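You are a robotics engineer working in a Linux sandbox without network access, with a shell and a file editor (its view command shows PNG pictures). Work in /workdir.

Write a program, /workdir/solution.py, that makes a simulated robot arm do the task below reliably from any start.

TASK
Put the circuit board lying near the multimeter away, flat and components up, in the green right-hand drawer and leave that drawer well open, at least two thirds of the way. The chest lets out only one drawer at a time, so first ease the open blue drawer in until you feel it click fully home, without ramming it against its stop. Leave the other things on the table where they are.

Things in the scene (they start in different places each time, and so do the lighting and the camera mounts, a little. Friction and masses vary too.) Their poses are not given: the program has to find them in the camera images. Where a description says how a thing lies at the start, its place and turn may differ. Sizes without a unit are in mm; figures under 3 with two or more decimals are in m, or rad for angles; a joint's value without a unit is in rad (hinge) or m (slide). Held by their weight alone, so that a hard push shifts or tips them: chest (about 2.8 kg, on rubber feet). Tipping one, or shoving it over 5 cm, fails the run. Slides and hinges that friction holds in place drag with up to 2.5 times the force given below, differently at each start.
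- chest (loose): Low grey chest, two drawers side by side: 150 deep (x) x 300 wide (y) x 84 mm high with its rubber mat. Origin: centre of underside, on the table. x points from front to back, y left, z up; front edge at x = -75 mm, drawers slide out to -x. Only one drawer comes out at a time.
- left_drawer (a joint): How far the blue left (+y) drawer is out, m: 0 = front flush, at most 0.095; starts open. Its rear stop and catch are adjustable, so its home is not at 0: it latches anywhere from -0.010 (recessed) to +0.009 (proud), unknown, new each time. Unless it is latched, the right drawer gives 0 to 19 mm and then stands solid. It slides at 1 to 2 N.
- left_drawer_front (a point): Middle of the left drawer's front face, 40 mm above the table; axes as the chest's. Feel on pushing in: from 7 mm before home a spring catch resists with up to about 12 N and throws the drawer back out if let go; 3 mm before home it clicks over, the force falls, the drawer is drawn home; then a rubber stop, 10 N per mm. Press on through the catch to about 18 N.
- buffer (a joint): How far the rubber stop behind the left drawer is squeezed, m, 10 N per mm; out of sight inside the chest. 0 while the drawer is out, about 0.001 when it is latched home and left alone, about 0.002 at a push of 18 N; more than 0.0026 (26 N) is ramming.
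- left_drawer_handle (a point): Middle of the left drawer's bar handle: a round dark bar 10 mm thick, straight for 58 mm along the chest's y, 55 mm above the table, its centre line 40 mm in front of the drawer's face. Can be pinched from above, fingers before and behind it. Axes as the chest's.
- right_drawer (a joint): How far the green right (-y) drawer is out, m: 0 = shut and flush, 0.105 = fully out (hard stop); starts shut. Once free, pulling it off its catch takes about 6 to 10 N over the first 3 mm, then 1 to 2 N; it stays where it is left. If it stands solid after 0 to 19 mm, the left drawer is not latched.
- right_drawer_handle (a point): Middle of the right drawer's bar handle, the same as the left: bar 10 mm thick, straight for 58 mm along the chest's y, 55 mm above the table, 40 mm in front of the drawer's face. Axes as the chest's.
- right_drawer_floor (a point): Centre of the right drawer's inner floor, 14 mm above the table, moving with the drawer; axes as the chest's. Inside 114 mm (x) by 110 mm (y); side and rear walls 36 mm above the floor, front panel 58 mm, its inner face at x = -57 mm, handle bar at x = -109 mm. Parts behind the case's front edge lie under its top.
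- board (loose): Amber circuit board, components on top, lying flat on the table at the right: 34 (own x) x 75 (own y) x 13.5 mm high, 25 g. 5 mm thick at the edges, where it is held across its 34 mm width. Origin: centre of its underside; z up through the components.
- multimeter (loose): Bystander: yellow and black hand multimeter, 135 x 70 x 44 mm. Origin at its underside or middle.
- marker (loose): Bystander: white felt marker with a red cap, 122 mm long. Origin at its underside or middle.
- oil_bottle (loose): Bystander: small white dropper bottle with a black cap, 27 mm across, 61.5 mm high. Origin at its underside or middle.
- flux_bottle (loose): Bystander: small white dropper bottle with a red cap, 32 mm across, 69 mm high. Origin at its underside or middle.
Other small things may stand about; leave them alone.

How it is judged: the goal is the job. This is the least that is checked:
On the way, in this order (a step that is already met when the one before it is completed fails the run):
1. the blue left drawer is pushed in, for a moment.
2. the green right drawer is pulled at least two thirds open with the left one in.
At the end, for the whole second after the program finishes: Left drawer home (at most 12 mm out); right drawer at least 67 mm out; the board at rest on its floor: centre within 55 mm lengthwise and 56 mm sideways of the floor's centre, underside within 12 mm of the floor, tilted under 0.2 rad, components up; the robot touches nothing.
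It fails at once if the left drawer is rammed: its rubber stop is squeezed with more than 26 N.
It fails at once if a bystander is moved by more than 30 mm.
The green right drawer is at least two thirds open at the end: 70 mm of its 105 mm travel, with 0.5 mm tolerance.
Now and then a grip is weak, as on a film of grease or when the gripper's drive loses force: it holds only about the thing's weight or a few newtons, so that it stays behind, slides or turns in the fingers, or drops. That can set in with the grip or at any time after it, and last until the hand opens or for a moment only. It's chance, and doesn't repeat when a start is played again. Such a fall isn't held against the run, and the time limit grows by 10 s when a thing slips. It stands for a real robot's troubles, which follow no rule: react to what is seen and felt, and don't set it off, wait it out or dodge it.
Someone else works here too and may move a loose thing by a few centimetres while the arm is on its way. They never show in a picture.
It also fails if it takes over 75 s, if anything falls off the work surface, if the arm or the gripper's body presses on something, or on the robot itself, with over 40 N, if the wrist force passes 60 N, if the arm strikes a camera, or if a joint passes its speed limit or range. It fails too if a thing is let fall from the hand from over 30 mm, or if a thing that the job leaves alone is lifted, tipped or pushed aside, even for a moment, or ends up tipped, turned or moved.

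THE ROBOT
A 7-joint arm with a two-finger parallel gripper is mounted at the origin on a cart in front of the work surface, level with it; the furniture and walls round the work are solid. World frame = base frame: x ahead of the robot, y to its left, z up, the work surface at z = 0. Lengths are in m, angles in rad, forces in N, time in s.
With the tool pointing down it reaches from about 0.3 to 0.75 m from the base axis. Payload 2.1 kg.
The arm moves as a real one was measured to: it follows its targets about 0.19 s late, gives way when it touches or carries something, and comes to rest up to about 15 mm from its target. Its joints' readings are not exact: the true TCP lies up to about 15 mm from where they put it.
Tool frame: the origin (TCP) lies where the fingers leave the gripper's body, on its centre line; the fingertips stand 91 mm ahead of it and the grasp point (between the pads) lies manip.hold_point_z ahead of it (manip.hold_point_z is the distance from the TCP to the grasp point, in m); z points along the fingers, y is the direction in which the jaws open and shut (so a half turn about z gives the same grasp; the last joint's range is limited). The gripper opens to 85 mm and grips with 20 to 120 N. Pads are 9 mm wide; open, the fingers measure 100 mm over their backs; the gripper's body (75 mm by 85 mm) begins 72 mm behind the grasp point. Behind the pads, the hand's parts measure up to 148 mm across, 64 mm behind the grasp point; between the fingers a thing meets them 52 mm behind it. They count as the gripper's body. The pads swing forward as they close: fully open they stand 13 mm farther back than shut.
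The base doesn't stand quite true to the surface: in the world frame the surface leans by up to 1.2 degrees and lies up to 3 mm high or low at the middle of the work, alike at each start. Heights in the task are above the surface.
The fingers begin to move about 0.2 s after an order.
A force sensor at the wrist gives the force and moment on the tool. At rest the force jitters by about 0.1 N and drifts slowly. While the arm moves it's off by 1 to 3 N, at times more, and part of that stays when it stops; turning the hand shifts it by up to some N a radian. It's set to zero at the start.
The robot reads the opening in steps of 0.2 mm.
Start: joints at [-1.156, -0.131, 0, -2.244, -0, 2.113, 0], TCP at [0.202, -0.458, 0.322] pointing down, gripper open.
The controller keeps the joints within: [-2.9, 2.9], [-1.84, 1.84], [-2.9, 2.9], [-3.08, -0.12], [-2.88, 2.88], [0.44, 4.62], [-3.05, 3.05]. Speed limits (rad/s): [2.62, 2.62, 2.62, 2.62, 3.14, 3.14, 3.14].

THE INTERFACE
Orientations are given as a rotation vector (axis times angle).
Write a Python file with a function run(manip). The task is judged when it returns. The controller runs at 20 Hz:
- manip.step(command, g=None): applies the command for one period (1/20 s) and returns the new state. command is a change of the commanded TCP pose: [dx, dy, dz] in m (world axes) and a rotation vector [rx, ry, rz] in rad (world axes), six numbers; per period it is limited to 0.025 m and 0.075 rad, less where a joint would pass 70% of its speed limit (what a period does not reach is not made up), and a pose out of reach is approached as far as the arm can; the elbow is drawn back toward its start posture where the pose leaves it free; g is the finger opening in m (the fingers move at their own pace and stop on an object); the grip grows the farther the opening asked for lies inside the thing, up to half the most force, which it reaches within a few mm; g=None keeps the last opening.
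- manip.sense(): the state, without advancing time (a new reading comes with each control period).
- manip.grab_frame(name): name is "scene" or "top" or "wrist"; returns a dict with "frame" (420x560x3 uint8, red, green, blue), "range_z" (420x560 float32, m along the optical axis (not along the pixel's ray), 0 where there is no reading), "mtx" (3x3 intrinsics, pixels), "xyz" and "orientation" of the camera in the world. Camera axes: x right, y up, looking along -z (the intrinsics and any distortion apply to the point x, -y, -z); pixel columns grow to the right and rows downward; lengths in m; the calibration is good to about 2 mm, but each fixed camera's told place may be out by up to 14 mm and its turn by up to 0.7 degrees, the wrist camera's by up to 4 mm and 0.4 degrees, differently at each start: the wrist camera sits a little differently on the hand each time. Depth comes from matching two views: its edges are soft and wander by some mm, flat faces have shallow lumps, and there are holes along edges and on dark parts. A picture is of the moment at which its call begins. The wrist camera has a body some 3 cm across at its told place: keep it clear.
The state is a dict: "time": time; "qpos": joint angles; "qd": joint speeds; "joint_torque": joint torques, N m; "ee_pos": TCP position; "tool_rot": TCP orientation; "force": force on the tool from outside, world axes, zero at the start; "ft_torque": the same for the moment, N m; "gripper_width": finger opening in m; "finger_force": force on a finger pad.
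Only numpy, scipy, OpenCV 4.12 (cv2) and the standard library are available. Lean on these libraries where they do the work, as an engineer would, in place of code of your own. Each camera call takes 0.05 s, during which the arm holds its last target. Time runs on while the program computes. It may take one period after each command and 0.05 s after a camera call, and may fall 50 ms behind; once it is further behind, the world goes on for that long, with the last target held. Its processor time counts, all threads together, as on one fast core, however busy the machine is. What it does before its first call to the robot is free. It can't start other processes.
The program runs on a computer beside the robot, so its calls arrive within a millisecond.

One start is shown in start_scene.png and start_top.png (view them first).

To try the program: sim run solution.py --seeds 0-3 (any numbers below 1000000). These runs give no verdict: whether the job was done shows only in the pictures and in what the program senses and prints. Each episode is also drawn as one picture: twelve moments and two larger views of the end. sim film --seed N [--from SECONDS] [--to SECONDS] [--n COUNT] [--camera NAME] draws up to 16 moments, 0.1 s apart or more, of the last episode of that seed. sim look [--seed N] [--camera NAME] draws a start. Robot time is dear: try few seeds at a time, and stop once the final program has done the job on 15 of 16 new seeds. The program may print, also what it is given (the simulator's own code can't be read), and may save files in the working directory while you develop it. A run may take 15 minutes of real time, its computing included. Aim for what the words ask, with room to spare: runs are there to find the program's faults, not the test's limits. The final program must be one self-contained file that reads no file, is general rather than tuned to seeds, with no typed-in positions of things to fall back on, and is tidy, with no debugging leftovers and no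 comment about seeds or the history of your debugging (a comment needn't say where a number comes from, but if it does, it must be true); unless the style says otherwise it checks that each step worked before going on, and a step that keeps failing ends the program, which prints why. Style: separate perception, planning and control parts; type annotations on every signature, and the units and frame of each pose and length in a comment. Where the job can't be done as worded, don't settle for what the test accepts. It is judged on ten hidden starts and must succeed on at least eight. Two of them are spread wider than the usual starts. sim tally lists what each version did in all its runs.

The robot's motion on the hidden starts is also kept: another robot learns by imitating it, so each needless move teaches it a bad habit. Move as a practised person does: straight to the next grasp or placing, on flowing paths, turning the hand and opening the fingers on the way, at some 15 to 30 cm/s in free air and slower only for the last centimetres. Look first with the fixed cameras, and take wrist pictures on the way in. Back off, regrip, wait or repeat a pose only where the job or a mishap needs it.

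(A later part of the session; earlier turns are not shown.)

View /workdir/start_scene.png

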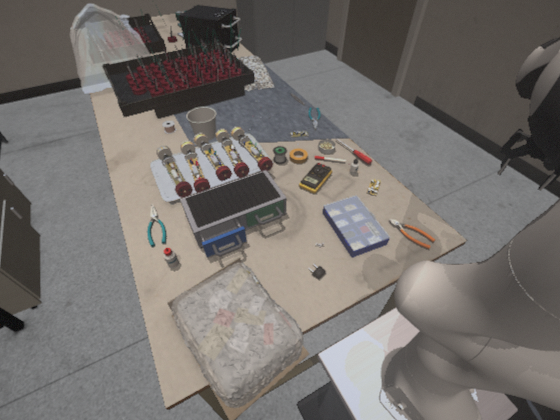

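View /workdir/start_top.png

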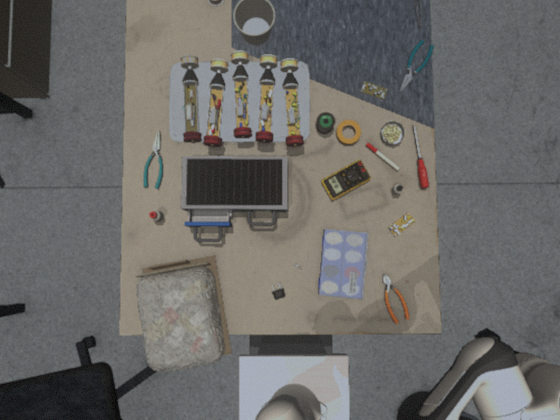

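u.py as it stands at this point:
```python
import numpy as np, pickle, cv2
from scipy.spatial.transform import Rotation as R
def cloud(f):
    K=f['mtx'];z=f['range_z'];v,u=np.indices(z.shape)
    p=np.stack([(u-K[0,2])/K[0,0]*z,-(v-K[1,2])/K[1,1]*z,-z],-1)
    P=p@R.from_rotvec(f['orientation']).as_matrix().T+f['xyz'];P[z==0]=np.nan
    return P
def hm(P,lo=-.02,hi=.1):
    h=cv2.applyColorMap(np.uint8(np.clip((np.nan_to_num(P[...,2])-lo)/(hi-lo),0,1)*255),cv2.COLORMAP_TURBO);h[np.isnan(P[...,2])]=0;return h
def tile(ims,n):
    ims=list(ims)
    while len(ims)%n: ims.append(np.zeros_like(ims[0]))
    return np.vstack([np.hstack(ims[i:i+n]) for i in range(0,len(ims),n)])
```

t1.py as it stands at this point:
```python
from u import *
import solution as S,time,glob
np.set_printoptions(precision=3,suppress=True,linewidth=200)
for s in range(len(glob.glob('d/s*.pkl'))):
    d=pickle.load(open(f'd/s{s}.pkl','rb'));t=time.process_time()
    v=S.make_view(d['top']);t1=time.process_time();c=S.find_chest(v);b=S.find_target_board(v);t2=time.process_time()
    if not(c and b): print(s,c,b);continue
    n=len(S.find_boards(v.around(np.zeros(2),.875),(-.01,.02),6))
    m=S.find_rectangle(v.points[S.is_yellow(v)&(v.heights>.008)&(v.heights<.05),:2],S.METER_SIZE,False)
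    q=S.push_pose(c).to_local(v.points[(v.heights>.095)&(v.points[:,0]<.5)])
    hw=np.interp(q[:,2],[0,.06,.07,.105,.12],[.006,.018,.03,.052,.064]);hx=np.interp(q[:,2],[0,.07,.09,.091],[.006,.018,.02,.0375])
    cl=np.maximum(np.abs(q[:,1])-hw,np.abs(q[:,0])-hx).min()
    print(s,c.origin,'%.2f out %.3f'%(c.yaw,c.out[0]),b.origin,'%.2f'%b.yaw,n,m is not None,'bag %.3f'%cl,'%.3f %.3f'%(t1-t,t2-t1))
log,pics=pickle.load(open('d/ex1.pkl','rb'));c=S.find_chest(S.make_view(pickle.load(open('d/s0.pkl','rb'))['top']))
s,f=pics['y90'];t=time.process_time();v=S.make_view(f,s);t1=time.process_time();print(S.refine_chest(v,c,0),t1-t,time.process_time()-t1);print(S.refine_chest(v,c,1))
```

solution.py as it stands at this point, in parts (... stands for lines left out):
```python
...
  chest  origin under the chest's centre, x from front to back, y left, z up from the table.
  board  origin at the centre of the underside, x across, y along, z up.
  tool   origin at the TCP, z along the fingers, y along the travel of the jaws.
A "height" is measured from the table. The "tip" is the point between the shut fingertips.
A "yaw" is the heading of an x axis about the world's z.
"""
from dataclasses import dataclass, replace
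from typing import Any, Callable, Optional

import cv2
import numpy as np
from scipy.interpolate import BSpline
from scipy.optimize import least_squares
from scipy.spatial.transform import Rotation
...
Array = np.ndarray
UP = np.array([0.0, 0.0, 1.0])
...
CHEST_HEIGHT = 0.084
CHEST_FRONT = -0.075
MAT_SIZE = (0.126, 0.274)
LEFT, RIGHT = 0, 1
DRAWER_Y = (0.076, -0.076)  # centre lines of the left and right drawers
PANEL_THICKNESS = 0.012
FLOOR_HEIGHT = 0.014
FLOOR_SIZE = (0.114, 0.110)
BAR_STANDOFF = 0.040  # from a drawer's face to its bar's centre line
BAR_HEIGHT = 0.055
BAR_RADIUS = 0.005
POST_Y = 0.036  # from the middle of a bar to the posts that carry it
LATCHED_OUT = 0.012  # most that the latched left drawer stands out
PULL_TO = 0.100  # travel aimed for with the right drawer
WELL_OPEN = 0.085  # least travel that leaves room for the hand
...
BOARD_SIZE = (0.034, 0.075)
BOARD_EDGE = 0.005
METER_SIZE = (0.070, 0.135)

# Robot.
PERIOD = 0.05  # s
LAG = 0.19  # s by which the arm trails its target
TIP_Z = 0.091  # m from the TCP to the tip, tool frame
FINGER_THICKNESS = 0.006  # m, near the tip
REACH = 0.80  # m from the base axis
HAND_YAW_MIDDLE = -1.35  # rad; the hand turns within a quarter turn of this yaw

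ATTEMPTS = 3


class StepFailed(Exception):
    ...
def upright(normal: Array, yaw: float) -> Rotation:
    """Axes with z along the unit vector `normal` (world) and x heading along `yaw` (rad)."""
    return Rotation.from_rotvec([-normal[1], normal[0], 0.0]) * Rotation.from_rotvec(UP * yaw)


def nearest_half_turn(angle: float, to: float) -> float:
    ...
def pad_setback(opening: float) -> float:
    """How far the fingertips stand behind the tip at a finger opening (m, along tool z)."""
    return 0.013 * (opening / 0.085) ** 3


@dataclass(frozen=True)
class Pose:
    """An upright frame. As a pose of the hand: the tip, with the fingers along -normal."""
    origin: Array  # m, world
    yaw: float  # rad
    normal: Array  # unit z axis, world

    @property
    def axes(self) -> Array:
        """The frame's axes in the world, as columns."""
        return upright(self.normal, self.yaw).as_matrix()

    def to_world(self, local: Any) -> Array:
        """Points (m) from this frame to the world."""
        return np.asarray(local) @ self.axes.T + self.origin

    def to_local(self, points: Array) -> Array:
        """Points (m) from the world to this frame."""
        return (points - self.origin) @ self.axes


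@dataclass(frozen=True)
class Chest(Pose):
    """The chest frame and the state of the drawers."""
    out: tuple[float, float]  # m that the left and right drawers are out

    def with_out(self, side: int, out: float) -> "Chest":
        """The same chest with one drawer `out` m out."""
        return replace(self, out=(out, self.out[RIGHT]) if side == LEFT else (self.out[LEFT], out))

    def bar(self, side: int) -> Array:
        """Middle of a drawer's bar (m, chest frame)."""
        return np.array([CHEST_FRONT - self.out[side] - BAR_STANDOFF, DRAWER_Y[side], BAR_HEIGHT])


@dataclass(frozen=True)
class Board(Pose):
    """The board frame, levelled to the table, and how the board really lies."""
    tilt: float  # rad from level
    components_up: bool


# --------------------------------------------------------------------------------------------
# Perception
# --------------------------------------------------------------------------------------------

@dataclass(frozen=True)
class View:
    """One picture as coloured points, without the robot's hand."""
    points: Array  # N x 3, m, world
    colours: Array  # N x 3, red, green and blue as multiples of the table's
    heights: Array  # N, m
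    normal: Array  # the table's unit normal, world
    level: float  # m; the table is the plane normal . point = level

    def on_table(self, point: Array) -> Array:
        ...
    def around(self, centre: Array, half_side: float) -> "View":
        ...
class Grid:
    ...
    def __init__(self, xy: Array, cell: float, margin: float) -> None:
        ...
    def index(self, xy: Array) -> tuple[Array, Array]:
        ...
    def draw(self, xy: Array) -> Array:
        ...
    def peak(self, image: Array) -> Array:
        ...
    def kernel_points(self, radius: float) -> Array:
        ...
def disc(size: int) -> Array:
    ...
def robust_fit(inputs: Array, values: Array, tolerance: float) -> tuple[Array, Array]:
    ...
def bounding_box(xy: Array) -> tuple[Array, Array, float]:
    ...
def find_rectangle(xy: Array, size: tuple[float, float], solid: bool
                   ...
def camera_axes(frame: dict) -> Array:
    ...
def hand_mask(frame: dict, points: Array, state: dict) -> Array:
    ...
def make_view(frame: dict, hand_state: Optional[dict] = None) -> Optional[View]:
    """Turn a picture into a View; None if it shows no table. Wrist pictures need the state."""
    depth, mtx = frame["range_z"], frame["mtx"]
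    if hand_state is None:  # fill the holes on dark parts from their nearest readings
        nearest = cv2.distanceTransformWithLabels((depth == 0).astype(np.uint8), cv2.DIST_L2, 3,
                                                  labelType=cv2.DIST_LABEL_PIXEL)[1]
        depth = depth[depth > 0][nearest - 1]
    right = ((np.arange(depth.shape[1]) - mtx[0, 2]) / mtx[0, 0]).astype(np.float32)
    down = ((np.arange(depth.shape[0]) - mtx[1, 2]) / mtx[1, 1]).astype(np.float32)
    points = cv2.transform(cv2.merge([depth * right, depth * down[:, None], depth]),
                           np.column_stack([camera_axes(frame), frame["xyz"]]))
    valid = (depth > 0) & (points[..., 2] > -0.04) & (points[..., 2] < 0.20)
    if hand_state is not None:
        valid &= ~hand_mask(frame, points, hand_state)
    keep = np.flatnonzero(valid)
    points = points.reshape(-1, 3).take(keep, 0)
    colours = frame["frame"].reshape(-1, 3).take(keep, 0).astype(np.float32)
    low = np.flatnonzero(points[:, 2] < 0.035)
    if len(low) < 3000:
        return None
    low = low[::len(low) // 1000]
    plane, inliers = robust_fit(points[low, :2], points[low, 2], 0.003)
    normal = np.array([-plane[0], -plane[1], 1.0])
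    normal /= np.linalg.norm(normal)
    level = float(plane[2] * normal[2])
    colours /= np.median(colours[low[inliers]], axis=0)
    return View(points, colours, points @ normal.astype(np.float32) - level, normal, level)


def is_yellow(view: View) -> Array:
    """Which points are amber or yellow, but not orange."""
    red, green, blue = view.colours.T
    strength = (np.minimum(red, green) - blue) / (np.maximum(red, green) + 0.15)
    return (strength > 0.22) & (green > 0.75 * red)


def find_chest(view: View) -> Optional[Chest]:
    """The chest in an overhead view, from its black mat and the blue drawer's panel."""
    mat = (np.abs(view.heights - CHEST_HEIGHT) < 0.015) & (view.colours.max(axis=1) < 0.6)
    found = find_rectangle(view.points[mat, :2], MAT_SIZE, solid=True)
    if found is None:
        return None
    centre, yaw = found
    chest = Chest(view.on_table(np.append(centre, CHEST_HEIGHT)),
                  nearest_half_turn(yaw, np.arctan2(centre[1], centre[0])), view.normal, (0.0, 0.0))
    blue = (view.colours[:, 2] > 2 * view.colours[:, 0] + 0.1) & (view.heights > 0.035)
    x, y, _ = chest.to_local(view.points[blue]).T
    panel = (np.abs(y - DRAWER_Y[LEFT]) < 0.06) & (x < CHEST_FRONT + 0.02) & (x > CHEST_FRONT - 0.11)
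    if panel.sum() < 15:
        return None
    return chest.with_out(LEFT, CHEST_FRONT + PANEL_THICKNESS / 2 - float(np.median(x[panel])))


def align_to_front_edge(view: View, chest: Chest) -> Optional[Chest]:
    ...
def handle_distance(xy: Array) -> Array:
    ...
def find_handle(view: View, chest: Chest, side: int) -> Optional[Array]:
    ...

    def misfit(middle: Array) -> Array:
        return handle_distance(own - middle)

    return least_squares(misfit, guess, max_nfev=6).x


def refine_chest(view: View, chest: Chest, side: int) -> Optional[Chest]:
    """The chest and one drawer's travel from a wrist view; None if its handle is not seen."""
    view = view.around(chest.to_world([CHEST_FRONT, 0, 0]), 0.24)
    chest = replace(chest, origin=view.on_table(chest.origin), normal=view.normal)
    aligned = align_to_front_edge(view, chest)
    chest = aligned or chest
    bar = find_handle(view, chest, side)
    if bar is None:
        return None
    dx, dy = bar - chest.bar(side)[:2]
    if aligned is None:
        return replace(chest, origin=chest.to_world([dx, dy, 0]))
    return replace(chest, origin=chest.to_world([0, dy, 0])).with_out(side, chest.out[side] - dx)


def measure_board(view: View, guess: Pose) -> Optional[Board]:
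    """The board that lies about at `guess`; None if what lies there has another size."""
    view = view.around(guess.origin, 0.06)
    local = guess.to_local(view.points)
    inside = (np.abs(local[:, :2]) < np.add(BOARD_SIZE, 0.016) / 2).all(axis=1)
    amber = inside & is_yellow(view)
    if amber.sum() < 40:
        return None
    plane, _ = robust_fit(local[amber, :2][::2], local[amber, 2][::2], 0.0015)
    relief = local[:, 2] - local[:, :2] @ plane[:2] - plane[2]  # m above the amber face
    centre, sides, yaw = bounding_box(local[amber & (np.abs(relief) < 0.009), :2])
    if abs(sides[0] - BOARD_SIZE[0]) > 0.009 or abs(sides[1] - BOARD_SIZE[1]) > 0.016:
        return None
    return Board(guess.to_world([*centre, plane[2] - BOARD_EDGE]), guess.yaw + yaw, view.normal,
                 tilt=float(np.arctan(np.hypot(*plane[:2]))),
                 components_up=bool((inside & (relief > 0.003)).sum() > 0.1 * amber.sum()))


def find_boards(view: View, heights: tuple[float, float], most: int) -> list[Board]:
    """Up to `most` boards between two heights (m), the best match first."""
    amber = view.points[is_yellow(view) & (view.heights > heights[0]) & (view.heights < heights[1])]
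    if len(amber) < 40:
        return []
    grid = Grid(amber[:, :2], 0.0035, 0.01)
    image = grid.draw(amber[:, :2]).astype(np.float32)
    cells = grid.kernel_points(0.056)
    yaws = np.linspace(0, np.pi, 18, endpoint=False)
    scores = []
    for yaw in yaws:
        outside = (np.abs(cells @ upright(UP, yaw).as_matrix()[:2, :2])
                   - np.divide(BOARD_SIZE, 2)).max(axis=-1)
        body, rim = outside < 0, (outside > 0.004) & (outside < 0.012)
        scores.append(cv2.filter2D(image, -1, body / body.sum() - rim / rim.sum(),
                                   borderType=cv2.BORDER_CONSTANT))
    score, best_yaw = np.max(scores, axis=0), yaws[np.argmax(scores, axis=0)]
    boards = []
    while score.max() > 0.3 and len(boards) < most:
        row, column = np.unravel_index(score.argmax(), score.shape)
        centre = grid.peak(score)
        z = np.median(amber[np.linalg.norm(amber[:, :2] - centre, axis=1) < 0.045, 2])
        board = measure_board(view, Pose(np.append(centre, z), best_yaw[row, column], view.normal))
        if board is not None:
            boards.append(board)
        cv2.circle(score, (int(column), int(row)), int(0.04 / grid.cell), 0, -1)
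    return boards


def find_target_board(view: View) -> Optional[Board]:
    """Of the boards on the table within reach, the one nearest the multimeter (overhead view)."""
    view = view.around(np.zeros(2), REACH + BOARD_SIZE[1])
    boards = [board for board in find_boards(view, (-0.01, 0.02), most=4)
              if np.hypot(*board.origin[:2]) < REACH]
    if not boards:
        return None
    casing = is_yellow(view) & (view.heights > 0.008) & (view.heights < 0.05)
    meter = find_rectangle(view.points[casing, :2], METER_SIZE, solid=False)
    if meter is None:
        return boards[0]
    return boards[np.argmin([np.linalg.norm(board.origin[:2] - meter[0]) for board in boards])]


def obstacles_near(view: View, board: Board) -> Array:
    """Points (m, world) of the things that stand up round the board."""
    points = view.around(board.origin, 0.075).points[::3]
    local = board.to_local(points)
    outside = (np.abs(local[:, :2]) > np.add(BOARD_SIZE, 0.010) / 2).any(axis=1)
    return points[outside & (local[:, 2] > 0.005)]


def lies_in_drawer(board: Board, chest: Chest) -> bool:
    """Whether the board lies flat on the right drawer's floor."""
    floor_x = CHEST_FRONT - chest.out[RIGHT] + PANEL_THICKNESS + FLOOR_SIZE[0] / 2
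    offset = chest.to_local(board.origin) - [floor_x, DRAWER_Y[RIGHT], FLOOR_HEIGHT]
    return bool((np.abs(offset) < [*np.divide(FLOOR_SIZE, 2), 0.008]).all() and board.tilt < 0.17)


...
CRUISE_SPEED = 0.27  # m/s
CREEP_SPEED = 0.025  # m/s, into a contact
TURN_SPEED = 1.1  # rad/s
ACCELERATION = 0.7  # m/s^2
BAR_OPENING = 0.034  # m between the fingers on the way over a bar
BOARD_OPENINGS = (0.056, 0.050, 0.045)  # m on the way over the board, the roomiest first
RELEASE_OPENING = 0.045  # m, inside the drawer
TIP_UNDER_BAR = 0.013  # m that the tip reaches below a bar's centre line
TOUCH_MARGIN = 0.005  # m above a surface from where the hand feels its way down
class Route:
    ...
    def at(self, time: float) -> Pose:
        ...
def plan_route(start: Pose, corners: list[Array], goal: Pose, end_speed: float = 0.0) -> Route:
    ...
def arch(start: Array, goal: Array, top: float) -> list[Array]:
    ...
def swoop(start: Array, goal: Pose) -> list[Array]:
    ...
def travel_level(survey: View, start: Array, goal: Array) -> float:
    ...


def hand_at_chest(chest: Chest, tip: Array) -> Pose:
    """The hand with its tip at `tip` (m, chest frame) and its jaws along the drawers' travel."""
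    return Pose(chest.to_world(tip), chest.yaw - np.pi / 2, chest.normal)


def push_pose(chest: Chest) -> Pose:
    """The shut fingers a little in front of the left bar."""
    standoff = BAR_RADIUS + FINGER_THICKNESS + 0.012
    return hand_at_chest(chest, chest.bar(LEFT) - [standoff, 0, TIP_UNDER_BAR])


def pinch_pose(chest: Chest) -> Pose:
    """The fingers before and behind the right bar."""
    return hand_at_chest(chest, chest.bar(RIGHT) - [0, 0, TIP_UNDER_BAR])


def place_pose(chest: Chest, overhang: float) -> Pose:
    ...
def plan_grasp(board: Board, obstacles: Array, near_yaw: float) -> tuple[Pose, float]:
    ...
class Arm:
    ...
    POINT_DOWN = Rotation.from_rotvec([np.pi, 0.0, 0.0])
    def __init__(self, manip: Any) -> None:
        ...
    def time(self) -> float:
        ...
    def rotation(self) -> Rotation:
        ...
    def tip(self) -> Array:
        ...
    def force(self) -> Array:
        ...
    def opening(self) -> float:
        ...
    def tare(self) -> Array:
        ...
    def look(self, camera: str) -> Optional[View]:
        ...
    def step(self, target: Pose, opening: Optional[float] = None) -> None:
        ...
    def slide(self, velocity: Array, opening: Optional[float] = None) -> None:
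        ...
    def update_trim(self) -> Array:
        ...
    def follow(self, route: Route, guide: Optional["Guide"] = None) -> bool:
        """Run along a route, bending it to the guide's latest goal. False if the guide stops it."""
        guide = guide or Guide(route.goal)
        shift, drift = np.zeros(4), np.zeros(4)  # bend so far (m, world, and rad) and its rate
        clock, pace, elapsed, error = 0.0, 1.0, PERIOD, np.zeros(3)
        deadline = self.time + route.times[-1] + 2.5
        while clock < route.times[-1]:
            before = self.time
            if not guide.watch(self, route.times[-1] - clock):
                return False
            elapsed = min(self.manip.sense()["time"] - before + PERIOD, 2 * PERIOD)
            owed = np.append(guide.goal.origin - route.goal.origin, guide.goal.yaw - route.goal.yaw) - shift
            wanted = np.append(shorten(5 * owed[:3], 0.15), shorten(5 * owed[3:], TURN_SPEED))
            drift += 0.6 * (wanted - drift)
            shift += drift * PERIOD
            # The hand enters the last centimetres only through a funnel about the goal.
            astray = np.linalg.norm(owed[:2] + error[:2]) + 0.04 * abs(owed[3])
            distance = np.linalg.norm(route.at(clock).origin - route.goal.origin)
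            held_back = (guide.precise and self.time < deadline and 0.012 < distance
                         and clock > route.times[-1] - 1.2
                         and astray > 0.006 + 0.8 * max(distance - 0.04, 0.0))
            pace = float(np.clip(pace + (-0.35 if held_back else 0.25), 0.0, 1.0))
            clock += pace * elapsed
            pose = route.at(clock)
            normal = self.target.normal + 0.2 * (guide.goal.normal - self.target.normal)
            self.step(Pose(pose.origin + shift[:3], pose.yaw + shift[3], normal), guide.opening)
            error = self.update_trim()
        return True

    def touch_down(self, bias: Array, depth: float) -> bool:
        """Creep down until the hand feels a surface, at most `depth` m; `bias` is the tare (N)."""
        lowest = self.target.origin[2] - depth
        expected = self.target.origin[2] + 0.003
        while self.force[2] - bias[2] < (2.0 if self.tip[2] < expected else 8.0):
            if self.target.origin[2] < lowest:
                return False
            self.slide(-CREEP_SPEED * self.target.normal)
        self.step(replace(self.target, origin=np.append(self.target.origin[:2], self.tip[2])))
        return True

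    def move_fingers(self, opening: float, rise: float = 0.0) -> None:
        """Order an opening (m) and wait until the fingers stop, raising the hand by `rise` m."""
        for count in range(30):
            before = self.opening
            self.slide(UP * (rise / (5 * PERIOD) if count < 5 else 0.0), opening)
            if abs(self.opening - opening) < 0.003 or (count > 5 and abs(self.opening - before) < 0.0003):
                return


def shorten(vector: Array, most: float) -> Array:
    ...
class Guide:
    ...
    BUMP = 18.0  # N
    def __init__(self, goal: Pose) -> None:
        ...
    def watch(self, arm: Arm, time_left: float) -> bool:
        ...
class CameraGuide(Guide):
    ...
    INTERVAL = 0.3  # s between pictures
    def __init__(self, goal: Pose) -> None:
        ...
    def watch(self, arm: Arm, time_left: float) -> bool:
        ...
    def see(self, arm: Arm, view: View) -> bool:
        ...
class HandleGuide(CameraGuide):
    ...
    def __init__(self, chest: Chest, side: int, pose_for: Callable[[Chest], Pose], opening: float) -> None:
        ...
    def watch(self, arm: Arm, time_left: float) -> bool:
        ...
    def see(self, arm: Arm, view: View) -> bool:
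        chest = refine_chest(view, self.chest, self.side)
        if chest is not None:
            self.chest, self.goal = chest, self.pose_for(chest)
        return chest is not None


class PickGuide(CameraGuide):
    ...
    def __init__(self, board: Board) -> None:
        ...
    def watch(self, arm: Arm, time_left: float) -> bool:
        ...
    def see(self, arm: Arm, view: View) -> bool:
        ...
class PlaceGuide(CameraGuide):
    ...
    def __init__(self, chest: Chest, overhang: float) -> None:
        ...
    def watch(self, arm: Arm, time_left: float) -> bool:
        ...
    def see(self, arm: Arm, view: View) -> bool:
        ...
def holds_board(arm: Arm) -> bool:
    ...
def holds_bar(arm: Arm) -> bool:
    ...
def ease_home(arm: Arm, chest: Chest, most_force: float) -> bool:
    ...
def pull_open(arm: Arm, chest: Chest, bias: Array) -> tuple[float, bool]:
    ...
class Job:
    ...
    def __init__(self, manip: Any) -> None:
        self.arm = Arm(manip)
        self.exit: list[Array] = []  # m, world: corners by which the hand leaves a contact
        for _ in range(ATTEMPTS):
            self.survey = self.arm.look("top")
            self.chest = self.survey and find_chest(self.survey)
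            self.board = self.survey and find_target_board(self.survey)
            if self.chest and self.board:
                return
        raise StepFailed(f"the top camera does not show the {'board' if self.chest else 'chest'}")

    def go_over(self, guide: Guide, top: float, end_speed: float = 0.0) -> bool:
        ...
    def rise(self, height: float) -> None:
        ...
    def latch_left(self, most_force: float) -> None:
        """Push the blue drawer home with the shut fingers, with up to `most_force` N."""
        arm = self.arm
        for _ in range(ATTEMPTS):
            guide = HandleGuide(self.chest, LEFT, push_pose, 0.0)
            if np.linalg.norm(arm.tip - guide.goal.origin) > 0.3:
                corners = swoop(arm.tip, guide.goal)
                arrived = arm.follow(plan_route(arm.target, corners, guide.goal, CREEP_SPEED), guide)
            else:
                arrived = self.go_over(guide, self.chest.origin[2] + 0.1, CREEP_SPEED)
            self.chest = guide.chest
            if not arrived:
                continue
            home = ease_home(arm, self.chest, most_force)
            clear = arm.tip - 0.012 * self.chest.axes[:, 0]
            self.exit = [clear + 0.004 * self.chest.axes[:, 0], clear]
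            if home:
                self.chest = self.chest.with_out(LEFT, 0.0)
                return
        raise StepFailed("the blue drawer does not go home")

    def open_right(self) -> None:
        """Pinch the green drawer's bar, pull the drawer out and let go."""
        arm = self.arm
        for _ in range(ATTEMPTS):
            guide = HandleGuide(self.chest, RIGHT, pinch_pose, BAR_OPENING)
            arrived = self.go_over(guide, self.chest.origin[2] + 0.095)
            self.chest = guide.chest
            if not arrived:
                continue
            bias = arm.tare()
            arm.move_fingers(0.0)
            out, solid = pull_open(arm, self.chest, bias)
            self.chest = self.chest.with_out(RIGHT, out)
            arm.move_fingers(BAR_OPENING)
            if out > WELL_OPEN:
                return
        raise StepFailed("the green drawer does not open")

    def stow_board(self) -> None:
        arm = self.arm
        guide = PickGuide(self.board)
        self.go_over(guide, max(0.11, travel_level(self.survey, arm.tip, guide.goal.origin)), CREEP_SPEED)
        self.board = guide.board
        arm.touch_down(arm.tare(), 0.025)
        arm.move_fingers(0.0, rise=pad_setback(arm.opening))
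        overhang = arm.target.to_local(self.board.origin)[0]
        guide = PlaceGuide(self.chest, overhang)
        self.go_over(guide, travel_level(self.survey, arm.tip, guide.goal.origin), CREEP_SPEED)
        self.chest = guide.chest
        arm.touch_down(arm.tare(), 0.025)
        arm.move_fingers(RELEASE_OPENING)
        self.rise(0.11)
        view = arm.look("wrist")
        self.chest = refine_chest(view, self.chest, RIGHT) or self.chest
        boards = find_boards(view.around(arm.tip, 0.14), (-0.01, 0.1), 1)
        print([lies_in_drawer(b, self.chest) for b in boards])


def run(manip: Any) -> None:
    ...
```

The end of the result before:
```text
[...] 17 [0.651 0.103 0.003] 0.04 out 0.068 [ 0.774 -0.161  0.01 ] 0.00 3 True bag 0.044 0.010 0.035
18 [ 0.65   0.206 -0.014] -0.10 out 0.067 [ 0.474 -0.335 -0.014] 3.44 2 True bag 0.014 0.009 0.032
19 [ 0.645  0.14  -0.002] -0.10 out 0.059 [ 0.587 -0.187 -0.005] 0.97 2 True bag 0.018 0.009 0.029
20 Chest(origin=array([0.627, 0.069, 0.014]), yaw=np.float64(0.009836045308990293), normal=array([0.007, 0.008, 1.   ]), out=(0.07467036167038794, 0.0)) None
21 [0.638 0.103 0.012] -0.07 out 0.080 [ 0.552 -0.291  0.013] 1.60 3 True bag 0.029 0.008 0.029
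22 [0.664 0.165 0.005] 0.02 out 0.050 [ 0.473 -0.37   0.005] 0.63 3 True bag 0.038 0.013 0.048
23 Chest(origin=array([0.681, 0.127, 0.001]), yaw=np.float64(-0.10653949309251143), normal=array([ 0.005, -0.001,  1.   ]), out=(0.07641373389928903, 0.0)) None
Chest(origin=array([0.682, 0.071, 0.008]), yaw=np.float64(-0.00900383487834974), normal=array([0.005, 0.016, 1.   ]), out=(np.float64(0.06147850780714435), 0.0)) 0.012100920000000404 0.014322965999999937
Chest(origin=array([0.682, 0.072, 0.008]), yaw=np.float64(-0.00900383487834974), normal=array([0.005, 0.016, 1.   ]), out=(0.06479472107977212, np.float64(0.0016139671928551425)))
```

```bash
cd /workdir; cat > t2.py <<'E'
from u import *
src=open('solution.py').read().replace("        board = measure_board(view, Pose(","        print('  sc %.2f'%score.max(),centre,end=' ')\n        board = measure_board(view, Pose(").replace("    if abs(sides[0] - BOARD","    cc=view.colours[amber];print(sides,'g/r %.2f h %.3f'%(np.median(cc[:,1]/cc[:,0]),np.median(view.heights[amber])))\n    if abs(sides[0] - BOARD")
open('dbg.py','w').write(src)
import dbg as S
np.set_printoptions(precision=3,suppress=True,linewidth=200)
for s in range(24):
    print(s);v=S.make_view(pickle.load(open(f'd/s{s}.pkl','rb'))['top']);S.find_target_board(v)
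E
python3 t2.py
```

```text
0
  sc 0.43 [ 0.829 -0.174] [0.042 0.075] g/r 0.78 h 0.012
  sc 0.39 [ 0.51  -0.318] [0.031 0.075] g/r 0.90 h 0.007
  sc 0.38 [ 0.79  -0.171] [0.039 0.074] g/r 0.78 h 0.011
1
  sc 0.41 [ 0.813 -0.153] [0.042 0.071] g/r 0.78 h 0.015
  sc 0.38 [ 0.774 -0.15 ] [0.038 0.072] g/r 0.78 h 0.013
  sc 0.36 [ 0.428 -0.307] [0.03  0.067] g/r 0.90 h 0.005
2
  sc 0.42 [ 0.467 -0.296] [0.021 0.053] g/r 0.90 h 0.007
  sc 0.40 [ 0.813 -0.149] [0.041 0.07 ] g/r 0.77 h 0.014
3
  sc 0.44 [ 0.788 -0.181] [0.042 0.07 ] g/r 0.78 h 0.014
  sc 0.40 [ 0.519 -0.363] [0.031 0.069] g/r 0.90 h 0.002
  sc 0.39 [ 0.827 -0.185] [0.043 0.07 ] g/r 0.78 h 0.013
4
  sc 0.42 [ 0.791 -0.153] [0.046 0.071] g/r 0.79 h 0.015
  sc 0.39 [ 0.536 -0.342] [0.029 0.066] g/r 0.91 h 0.007
5
  sc 0.39 [ 0.788 -0.159] [0.043 0.07 ] g/r 0.81 h 0.016
  sc 0.36 [ 0.823 -0.176] [0.038 0.072] g/r 0.80 h 0.016
  sc 0.33 [ 0.389 -0.362] [0.033 0.072] g/r 0.91 h 0.007
6
  sc 0.45 [ 0.79  -0.175] [0.043 0.069] g/r 0.81 h 0.013
  sc 0.34 [ 0.828 -0.172] [0.037 0.068] g/r 0.81 h 0.015
  sc 0.33 [ 0.657 -0.154] [0.037 0.082] g/r 0.92 h 0.004
7
  sc 0.42 [ 0.828 -0.172] [0.043 0.071] g/r 0.77 h 0.015
  sc 0.36 [ 0.429 -0.382] [0.037 0.07 ] g/r 0.91 h 0.007
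  sc 0.34 [ 0.79  -0.168] [0.041 0.071] g/r 0.77 h 0.017
8
  sc 0.43 [ 0.797 -0.161] [0.042 0.072] g/r 0.80 h 0.013
  sc 0.38 [ 0.587 -0.35 ] [0.031 0.066] g/r 0.92 h 0.003
  sc 0.38 [ 0.801 -0.199] [0.037 0.072] g/r 0.80 h 0.014
9
  sc 0.41 [ 0.603 -0.232] [0.031 0.07 ] g/r 0.91 h 0.007
  sc 0.39 [ 0.803 -0.179] [0.039 0.073] g/r 0.77 h 0.015
  sc 0.34 [ 0.831 -0.151] [0.041 0.072] g/r 0.77 h 0.015
10
  sc 0.39 [ 0.785 -0.164] [0.04  0.068] g/r 0.78 h 0.015
  sc 0.36 [ 0.823 -0.168] [0.039 0.067] g/r 0.78 h 0.016
  sc 0.34 [ 0.554 -0.297] [0.031 0.066] g/r 0.91 h 0.007
11
  sc 0.39 [ 0.804 -0.18 ] [0.042 0.07 ] g/r 0.78 h 0.017
  sc 0.37 [ 0.454 -0.331] [0.03  0.075] g/r 0.89 h 0.005
  sc 0.34 [ 0.766 -0.17 ] [0.034 0.071] g/r 0.77 h 0.015
12
  sc 0.43 [ 0.553 -0.278] [0.033 0.073] g/r 0.91 h 0.003
  sc 0.39 [ 0.823 -0.163] [0.041 0.071] g/r 0.78 h 0.015
  sc 0.34 [ 0.784 -0.159] [0.04  0.071] g/r 0.78 h 0.015
13
  sc 0.44 [ 0.803 -0.162] [0.045 0.069] g/r 0.78 h 0.014
  sc 0.38 [ 0.513 -0.274] [0.031 0.071] g/r 0.90 h 0.006
  sc 0.35 [ 0.842 -0.165] [0.037 0.069] g/r 0.79 h 0.014
14
  sc 0.44 [ 0.821 -0.155] [0.043 0.068] g/r 0.78 h 0.013
  sc 0.37 [ 0.527 -0.263] [0.032 0.071] g/r 0.90 h 0.006
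  sc 0.35 [ 0.783 -0.158] [0.039 0.069] g/r 0.79 h 0.012
15
  sc 0.43 [ 0.818 -0.175] [0.044 0.069] g/r 0.83 h 0.013
  sc 0.38 [ 0.783 -0.158] [0.038 0.069] g/r 0.83 h 0.013
  sc 0.36 [ 0.514 -0.319] [0.03  0.069] g/r 0.92 h 0.004
16
  sc 0.44 [ 0.811 -0.194] [0.004 0.053] g/r 0.77 h 0.012
  sc 0.37 [ 0.465 -0.341] [0.03  0.073] g/r 0.92 h 0.010
  sc 0.35 [ 0.78  -0.169] [0.036 0.07 ] g/r 0.77 h 0.012
17
  sc 0.43 [ 0.806 -0.162] [0.043 0.073] g/r 0.78 h 0.013
  sc 0.34 [ 0.768 -0.159] [0.037 0.073] g/r 0.78 h 0.014
  sc 0.33 [ 0.467 -0.376] [0.033 0.062] g/r 0.91 h 0.009
18
  sc 0.41 [ 0.798 -0.161] [0.044 0.069] g/r 0.78 h 0.011
  sc 0.33 [ 0.473 -0.336] [0.031 0.071] g/r 0.90 h 0.007
  sc 0.31 [ 0.837 -0.158] [0.033 0.068] g/r 0.78 h 0.012
19
  sc 0.38 [ 0.834 -0.154] [0.044 0.068] g/r 0.78 h 0.015
  sc 0.35 [ 0.585 -0.185] [0.031 0.067] g/r 0.89 h 0.006
  sc 0.34 [ 0.795 -0.15 ] [0.039 0.067] g/r 0.77 h 0.015
20
  sc 0.41 [ 0.822 -0.183] [0.038 0.069] g/r 0.79 h 0.015
  sc 0.40 [ 0.78  -0.183] [0.039 0.07 ] g/r 0.78 h 0.016
21
  sc 0.42 [ 0.551 -0.292] [0.031 0.072] g/r 0.90 h 0.004
  sc 0.41 [ 0.803 -0.169] [0.041 0.072] g/r 0.79 h 0.014
  sc 0.36 [ 0.842 -0.162] [0.034 0.07 ] g/r 0.79 h 0.014
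22
  sc 0.41 [ 0.821 -0.175] [0.04 0.07] g/r 0.78 h 0.013
  sc 0.39 [ 0.474 -0.368] [0.033 0.072] g/r 0.92 h 0.006
  sc 0.36 [ 0.782 -0.179] [0.041 0.07 ] g/r 0.77 h 0.014
23
  sc 0.39 [ 0.794 -0.191] [0.046 0.068] g/r 0.78 h 0.014
  sc 0.34 [ 0.489 -0.31 ] [0.032 0.054] g/r 0.90 h 0.008
```

```bash
cd /workdir; cat > ed.py <<'E'
def sub(*pairs):
    s=open('solution.py').read()
    for a,b in zip(pairs[::2],pairs[1::2]):
        assert s.count(a)==1,(s.count(a),a)
        s=s.replace(a,b)
    open('solution.py','w').write(s)
def between(a,b,new):
    s=open('solution.py').read();i=s.index(a);j=s.index(b,i) if b else len(s)
    open('solution.py','w').write(s[:i]+new+s[j:])
E
python3 - <<'E'
from ed import *
sub('''normal . point = level
''','''normal . point = level
    grain: float  # m that a pixel covers on the table
''','''    return View(points, colours, points @ normal.astype(np.float32) - level, normal, level)''',
'''    heights = points @ normal.astype(np.float32) - level
    return View(points, colours, heights, normal, level, grain=frame["xyz"][2] / mtx[0, 0])''',
'(strength > 0.22) & (green > 0.75 * red)','(strength > 0.17) & (green > 0.7 * red)',
'"""Which points are amber or yellow, but not orange."""','"""Which points are amber or yellow."""')
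between('def measure_board','def find_boards','''def measure_board(view: View, guess: Pose) -> Optional[Board]:
    """The board that lies about at `guess`; None if what lies there has another hue or size."""
    view = view.around(guess.origin, 0.06)
    local = guess.to_local(view.points)
    inside = (np.abs(local[:, :2]) < np.add(BOARD_SIZE, (0.016, 0.024)) / 2).all(axis=1)
    yellow = is_yellow(view)
    amber = inside & yellow
    if amber.sum() < 40 or np.median(view.colours[amber, 1] / view.colours[amber, 0]) < 0.84:
        return None
    plane, _ = robust_fit(local[amber, :2][::2], local[amber, 2][::2], 2 * view.grain)
    relief = local[:, 2] - local[:, :2] @ plane[:2] - plane[2]  # m above the amber face
    face = yellow & (np.abs(relief) < 0.006 + 3 * view.grain)
    centre, sides, yaw = bounding_box(local[face & inside, :2])
    if ((np.abs(sides - BOARD_SIZE) > np.add((0.006, 0.011), 3 * view.grain)).any()
            or (face & ~inside).sum() > 0.7 * amber.sum()):
        return None
    return Board(guess.to_world([*centre, plane[2] - BOARD_EDGE]), guess.yaw + yaw, view.normal,
                 tilt=float(np.arctan(np.hypot(*plane[:2]))),
                 components_up=bool((inside & (relief > 0.003)).sum() > 0.1 * amber.sum()))


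''')
sub('score.max() > 0.3 and','score.max() > 0.24 and',
'''    return Rotation.from_rotvec([-normal[1], normal[0], 0.0]) * Rotation.from_rotvec(UP * yaw)''',
'''    lean = Rotation.from_quat([-normal[1], normal[0], 0.0, 1.0 + normal[2]])
    return lean * Rotation.from_rotvec(UP * yaw)''')
between('def push_pose','def pinch_pose','''def push_pose(chest: Chest, lean: float) -> Pose:
    """The shut fingers a little in front of the left bar, the wrist `lean` rad toward the chest."""
    standoff = BAR_RADIUS + FINGER_THICKNESS + 0.012 + 0.02 * lean
    pose = hand_at_chest(chest, chest.bar(LEFT) - [standoff, 0.008, TIP_UNDER_BAR])
    return replace(pose, normal=chest.axes @ [np.sin(lean), 0, np.cos(lean)])


def choose_lean(survey: View, chest: Chest) -> float:
    """The least lean (rad) that keeps the pushing hand clear of tall things behind it."""
    nearby = survey.around(chest.to_world(chest.bar(LEFT)), 0.16)
    tall = nearby.points[nearby.heights > CHEST_HEIGHT + 0.012]
    for lean in np.linspace(0.0, 0.3, 7):
        x, y, z = push_pose(chest, lean).to_local(tall).T
        gaps = np.maximum(np.abs(x) - np.interp(z, HAND_LEVELS, HAND_HALF_THICKNESS),
                          np.abs(y) - np.interp(z, HAND_LEVELS, HAND_HALF_WIDTH))
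        if gaps.min(initial=1.0) > 0.02:
            break
    return float(lean)


''')
sub('''REACH = 0.80''','''HAND_LEVELS = (0.0, 0.060, 0.070, 0.091, 0.120)  # m behind the tip; the shut hand's size there:
HAND_HALF_THICKNESS = (0.005, 0.012, 0.018, 0.038, 0.038)  # m, tool x
HAND_HALF_WIDTH = (0.006, 0.018, 0.030, 0.043, 0.064)  # m, tool y
REACH = 0.80''',
'''            normal = self.target.normal + 0.2 * (guide.goal.normal - self.target.normal)
''','''            normal = pose.normal + guide.goal.normal - route.goal.normal
            normal = self.target.normal + 0.4 * (normal - self.target.normal)
''',
'HandleGuide(self.chest, LEFT, push_pose, 0.0)','HandleGuide(self.chest, LEFT, partial(push_pose, lean=lean), 0.0)',
'''most_force` N."""
        arm = self.arm
''','''most_force` N."""
        arm, lean = self.arm, choose_lean(self.survey, self.chest)
''','from typing','from functools import partial\nfrom typing')
E
sed -i 's/S.push_pose(c)/S.push_pose(c,S.choose_lean(v,c))/;s/bag %.3f.%cl/bag %.3f %.2f'"'"'%(cl,S.choose_lean(v,c))/' t1.py; python3 t1.py
cat > hook.py <<'E'

# ---- dev recorder
import pickle as _pk, time as _tm
_run=run
_EV=[]
class _Rec:
    def __init__(s,m): s.m=m;s.log=[];s.pics=[];s.hold_point_z=m.hold_point_z;s.arm=None;s.tag='';s.g=None;s.fault={}
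    def sense(s): return s.m.sense()
    def step(s,c,g=None):
        if g is not None: s.g=g
        g=_fault(s,g)
        st=s.m.step(c,g);a=s.arm
        s.log.append(dict(st,ref=a.target.origin,yaw=a.target.yaw,trim=a.trim,tag=s.tag,g=s.g,c=c));return st
    def grab_frame(s,n):
        st=s.m.sense();f=s.m.grab_frame(n);s.pics.append((n,st,f,s.tag));return f
def _fault(s,g): return g
#FAULT
def run(m):
    np.set_printoptions(precision=4,suppress=True,linewidth=250)
    r=_Rec(m);G=globals()
    oi=Arm.__init__
    def ni(s,mm): r.arm=s;oi(s,mm)
    Arm.__init__=ni
    def wrap(f,name):
        def w(*a,**k):
            nm=name+(':'+type(a[2]).__name__ if name=='follow' and len(a)>2 else '')
            r.tag=nm;t=m.sense()['time'];x=f(*a,**k);s=m.sense()
            _EV.append((t,s['time'],nm,x,'w',round(s['gripper_width'],4),'ff',round(s['finger_force'],1)));return x
        return w
    for n in('ease_home','pull_open'): G[n]=wrap(G[n],n)
    for n in('follow','touch_down','move_fingers'): setattr(Arm,n,wrap(getattr(Arm,n),n))
    def wp(f,name):
        def w(*a,**k):
            x=f(*a,**k);t=m.sense()['time'];_EV.append((t,t,'   '+name,x));return x
        return w
    for n in('find_chest','refine_chest','find_boards','lies_in_drawer'): G[n]=wp(G[n],n)
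    try: _run(r)
    finally:
        def fm(x):
            if isinstance(x,(list,tuple)): return '['+' '.join(map(fm,x))+']'
            if isinstance(x,Chest): return '%s yaw %.3f out %.4f %.4f n %s'%(x.origin,x.yaw,*x.out,x.normal[:2])
            if isinstance(x,Board): return '%s yaw %.3f tilt %.2f up %s'%(x.origin,x.yaw%np.pi,x.tilt,x.components_up)
            return '%.4g'%x if isinstance(x,float) else str(x)
        for e in _EV: print('%.2f-%.2f'%e[:2],*map(fm,e[2:]))
        r.tag='end'
        for n in('wrist','top'): r.grab_frame(n)
        fn='d/r_%d.pkl'%(abs(r.pics[0][2]['xyz'][0])*1e8);_pk.dump((r.log,r.pics),open(fn,'wb'));print(fn)
E
cat > dev.sh <<'E'
#!/bin/bash
cat solution.py hook.py > dev.py
[ -n "$2" ] && sed -i "/^#FAULT/r $2" dev.py
sim run dev.py --seeds $1 > last.log; cat last.log >> all.log
python3 - <<'P'
import re,os
for blk in re.split(r'(?m)^(?=seed \d+:)',open('last.log').read()):
    m=re.match(r'seed (\d+):.*?(d/r_\d+.pkl)',blk,re.S)
    if m: os.rename(m[2],f'd/r{m[1]}.pkl')
P
cat last.log
E
cat > tr.py <<'E'
from u import *
import sys
np.set_printoptions(precision=1,suppress=True,linewidth=200,sign=' ',floatmode='fixed')
log,pics=pickle.load(open(f'd/r{sys.argv[1]}.pkl','rb'));a,b,k=float(sys.argv[2]),float(sys.argv[3]),int(sys.argv[4])
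for s in [s for s in log if a<=s['time']<=b][::k]:
    r=R.from_rotvec(s['tool_rot']);tip=s['ee_pos']+r.apply([0,0,.091])
    print(s['tag'][-11:],'%.2f'%s['time'],tip*1e3,(s['ref']-tip)*1e3,'tr',s['trim']*1e3,'F',s['force'],'%.1f %.1f'%(s['gripper_width']*1e3,s['finger_force']))
E
cat > pp.py <<'E'
from u import *
import sys
log,pics=pickle.load(open(f'd/r{sys.argv[1]}.pkl','rb'));t0=float(sys.argv[2]) if len(sys.argv)>2 else 0
cv2.imwrite('a.png',tile([cv2.putText(cv2.resize(f['frame'][...,::-1],None,fx=.7,fy=.7),'%.2f'%s['time'],(5,20),0,.7,(0,0,255),2) for n,s,f,t in pics if s['time']>=t0][:25],5))
E
chmod +x dev.sh; ./dev.sh 0
```

```text
0 [0.691 0.085 0.001] -0.00 out 0.065 [ 0.59  -0.163  0.012] 1.92 2 True bag 0.060 0.00 0.017 0.063
1 [ 0.609  0.111 -0.002] 0.11 out 0.069 [ 0.617 -0.106 -0.001] 5.14 2 True bag 0.070 0.00 0.009 0.060
2 [0.643 0.136 0.011] -0.10 out 0.058 [ 0.595 -0.16   0.017] 5.06 2 True bag 0.022 0.10 0.011 0.071
3 [0.643 0.139 0.001] 0.03 out 0.077 [ 0.52  -0.364  0.005] 0.23 1 True bag 0.019 0.30 0.011 0.099
4 [ 0.652  0.182 -0.01 ] -0.01 out 0.051 [ 0.577 -0.165  0.003] 1.58 2 True bag 0.038 0.00 0.012 0.049
5 [ 0.688  0.155 -0.007] -0.07 out 0.056 [ 0.39  -0.363 -0.002] 4.49 1 True bag 0.062 0.00 0.012 0.048
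6 [0.636 0.175 0.006] -0.03 out 0.074 [ 0.654 -0.159  0.007] 5.47 1 False bag 0.012 0.30 0.012 0.044
7 [0.646 0.191 0.003] -0.07 out 0.080 [ 0.575 -0.193  0.016] 0.34 2 True bag 0.009 0.30 0.010 0.059
8 [0.645 0.069 0.01 ] 0.06 out 0.052 [ 0.588 -0.348  0.008] 6.04 1 True bag 0.080 0.00 0.010 0.048
9 [0.661 0.153 0.005] -0.04 out 0.055 [ 0.605 -0.234  0.01 ] 1.13 1 True bag 0.021 0.05 0.012 0.051
10 [ 0.636  0.117 -0.   ] 0.02 out 0.073 [ 0.618 -0.157 -0.006] 3.49 3 True bag 0.034 0.00 0.013 0.049
11 [0.635 0.165 0.001] -0.11 out 0.085 [ 0.455 -0.331  0.004] 0.19 1 True bag 0.021 0.25 0.011 0.059
12 [ 0.642  0.214 -0.004] -0.08 out 0.084 [ 0.554 -0.279 -0.007] 5.87 1 True bag 0.005 0.30 0.012 0.047
13 [0.697 0.171 0.005] -0.06 out 0.084 [ 0.512 -0.276  0.003] 1.06 1 True bag 0.031 0.00 0.014 0.052
14 [0.644 0.141 0.009] -0.11 out 0.077 [ 0.524 -0.265  0.013] 2.34 1 True bag 0.020 0.15 0.012 0.068
15 [0.683 0.163 0.012] -0.11 out 0.072 [ 0.602 -0.15   0.026] 1.93 2 True bag 0.048 0.00 0.009 0.048
16 [0.646 0.144 0.004] -0.04 out 0.050 [ 0.464 -0.34   0.012] 6.03 1 True bag 0.031 0.00 0.011 0.048
17 [0.651 0.103 0.003] 0.04 out 0.068 [ 0.462 -0.38   0.007] 1.93 1 True bag 0.052 0.00 0.009 0.062
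18 [ 0.65   0.206 -0.014] -0.10 out 0.067 [ 0.474 -0.335 -0.016] 3.41 1 True bag 0.023 0.15 0.011 0.063
19 [ 0.645  0.14  -0.002] -0.10 out 0.059 [ 0.589 -0.188 -0.004] 0.94 1 True bag 0.022 0.05 0.008 0.034
20 [0.627 0.069 0.014] 0.01 out 0.075 [ 0.526 -0.343  0.018] 4.52 1 True bag 0.058 0.00 0.008 0.046
21 [0.638 0.103 0.012] -0.07 out 0.080 [ 0.613 -0.112  0.019] 1.59 2 True bag 0.035 0.00 0.011 0.042
22 [0.664 0.165 0.005] 0.02 out 0.050 [ 0.582 -0.166  0.017] 3.14 2 True bag 0.038 0.00 0.013 0.048
23 [0.681 0.127 0.001] -0.11 out 0.076 [ 0.486 -0.301  0.004] 3.45 1 True bag 0.034 0.00 0.010 0.074
Chest(origin=array([0.682, 0.071, 0.008]), yaw=np.float64(-0.009003832946107057), normal=array([0.005, 0.016, 1.   ]), out=(np.float64(0.061478502509713914), 0.0)) 0.023714222000000174 0.048783133999999784
Chest(origin=array([0.682, 0.072, 0.008]), yaw=np.float64(-0.009003832946107057), normal=array([0.005, 0.016, 1.   ]), out=(0.06479472891085321, np.float64(0.0016139620425608264)))
seed 0: ran (20.7 s)
  peaks (forces smoothed over 0.04 s; joint_speed as a share of its limit): {'wrist_N': 17.19, 'joint_speed': 0.43}
  printed:
    [False]
    0.05-0.05    find_chest [0.6949 0.0852 0.001 ] yaw -0.002 out 0.0692 0.0000 n [0.0114 0.003 ]
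    0.05-0.05    find_boards [[ 0.5117 -0.3196  0.0027] yaw 2.492 tilt 0.15 up True [ 0.5913 -0.1625  0.0093] yaw 1.732 tilt 0.14 up True]
    2.10-2.10    refine_chest None
    2.40-2.40    refine_chest [0.6822 0.0701 0.0053] yaw -0.009 out 0.0613 0.0000 n [0.0085 0.0179]
    2.70-2.70    refine_chest [0.6823 0.0712 0.0074] yaw -0.013 out 0.0615 0.0000 n [0.0055 0.0166]
    3.00-3.00    refine_chest [0.6819 0.0736 0.0089] yaw -0.011 out 0.0610 0.0000 n [0.0024 0.0148]
    0.05-3.55 follow:HandleGuide True w 0 ff 0
    3.55-6.55 ease_home True w -0 ff 7.2
    7.30-7.30    refine_chest None
    7.60-7.60    refine_chest None
    7.90-7.90    refine_chest [0.6834 0.0771 0.0094] yaw -0.012 out 0.0000 0.0004 n [0.003  0.0111]
    8.20-8.20    refine_chest [0.6842 0.0763 0.0081] yaw -0.014 out 0.0000 0.0001 n [0.0047 0.0126]
    8.50-8.50    refine_chest [0.6844 0.0762 0.008 ] yaw -0.007 out 0.0000 0.0007 n [0.0045 0.0132]
    6.55-9.75 follow:HandleGuide True w 0.034 ff 0
    9.75-10.25 move_fingers None w 0.0057 ff 60.6
    10.25-12.10 pull_open [0.09974 False] w 0.0057 ff 60.5
    12.10-12.50 move_fingers None w 0.0333 ff 0
    14.25-14.25    find_boards []
    14.55-14.55    find_boards []
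    14.85-14.85    find_boards []
    15.15-15.15    find_boards []
    15.45-15.45    find_boards []
    15.75-15.75    find_boards [[ 0.5761 -0.1999  0.0302] yaw 0.290 tilt 0.69 up True]
    12.50-16.15 follow:PickGuide True w 0.0559 ff 1.6
    16.15-16.85 touch_down True w 0.0559 ff 5.7
    16.85-17.45 move_fingers None w 0.0003 ff 0.6
    17.45-17.45 follow:PlaceGuide False w 0.0003 ff 0.6
    17.45-17.85 touch_down True w 0 ff 2.7
    17.85-18.35 move_fingers None w 0.0434 ff 0
    18.35-19.25 follow True w 0.045 ff 0
    19.30-19.30    refine_chest None
    19.30-19.30    find_boards [[ 0.5113 -0.3245  0.0121] yaw 2.500 tilt 0.01 up True]
    19.30-19.30    lies_in_drawer False
    d/r_48437358.pkl
seed 0 drawn, picture: /workdir/pics/film_28_0.png
1 run
```

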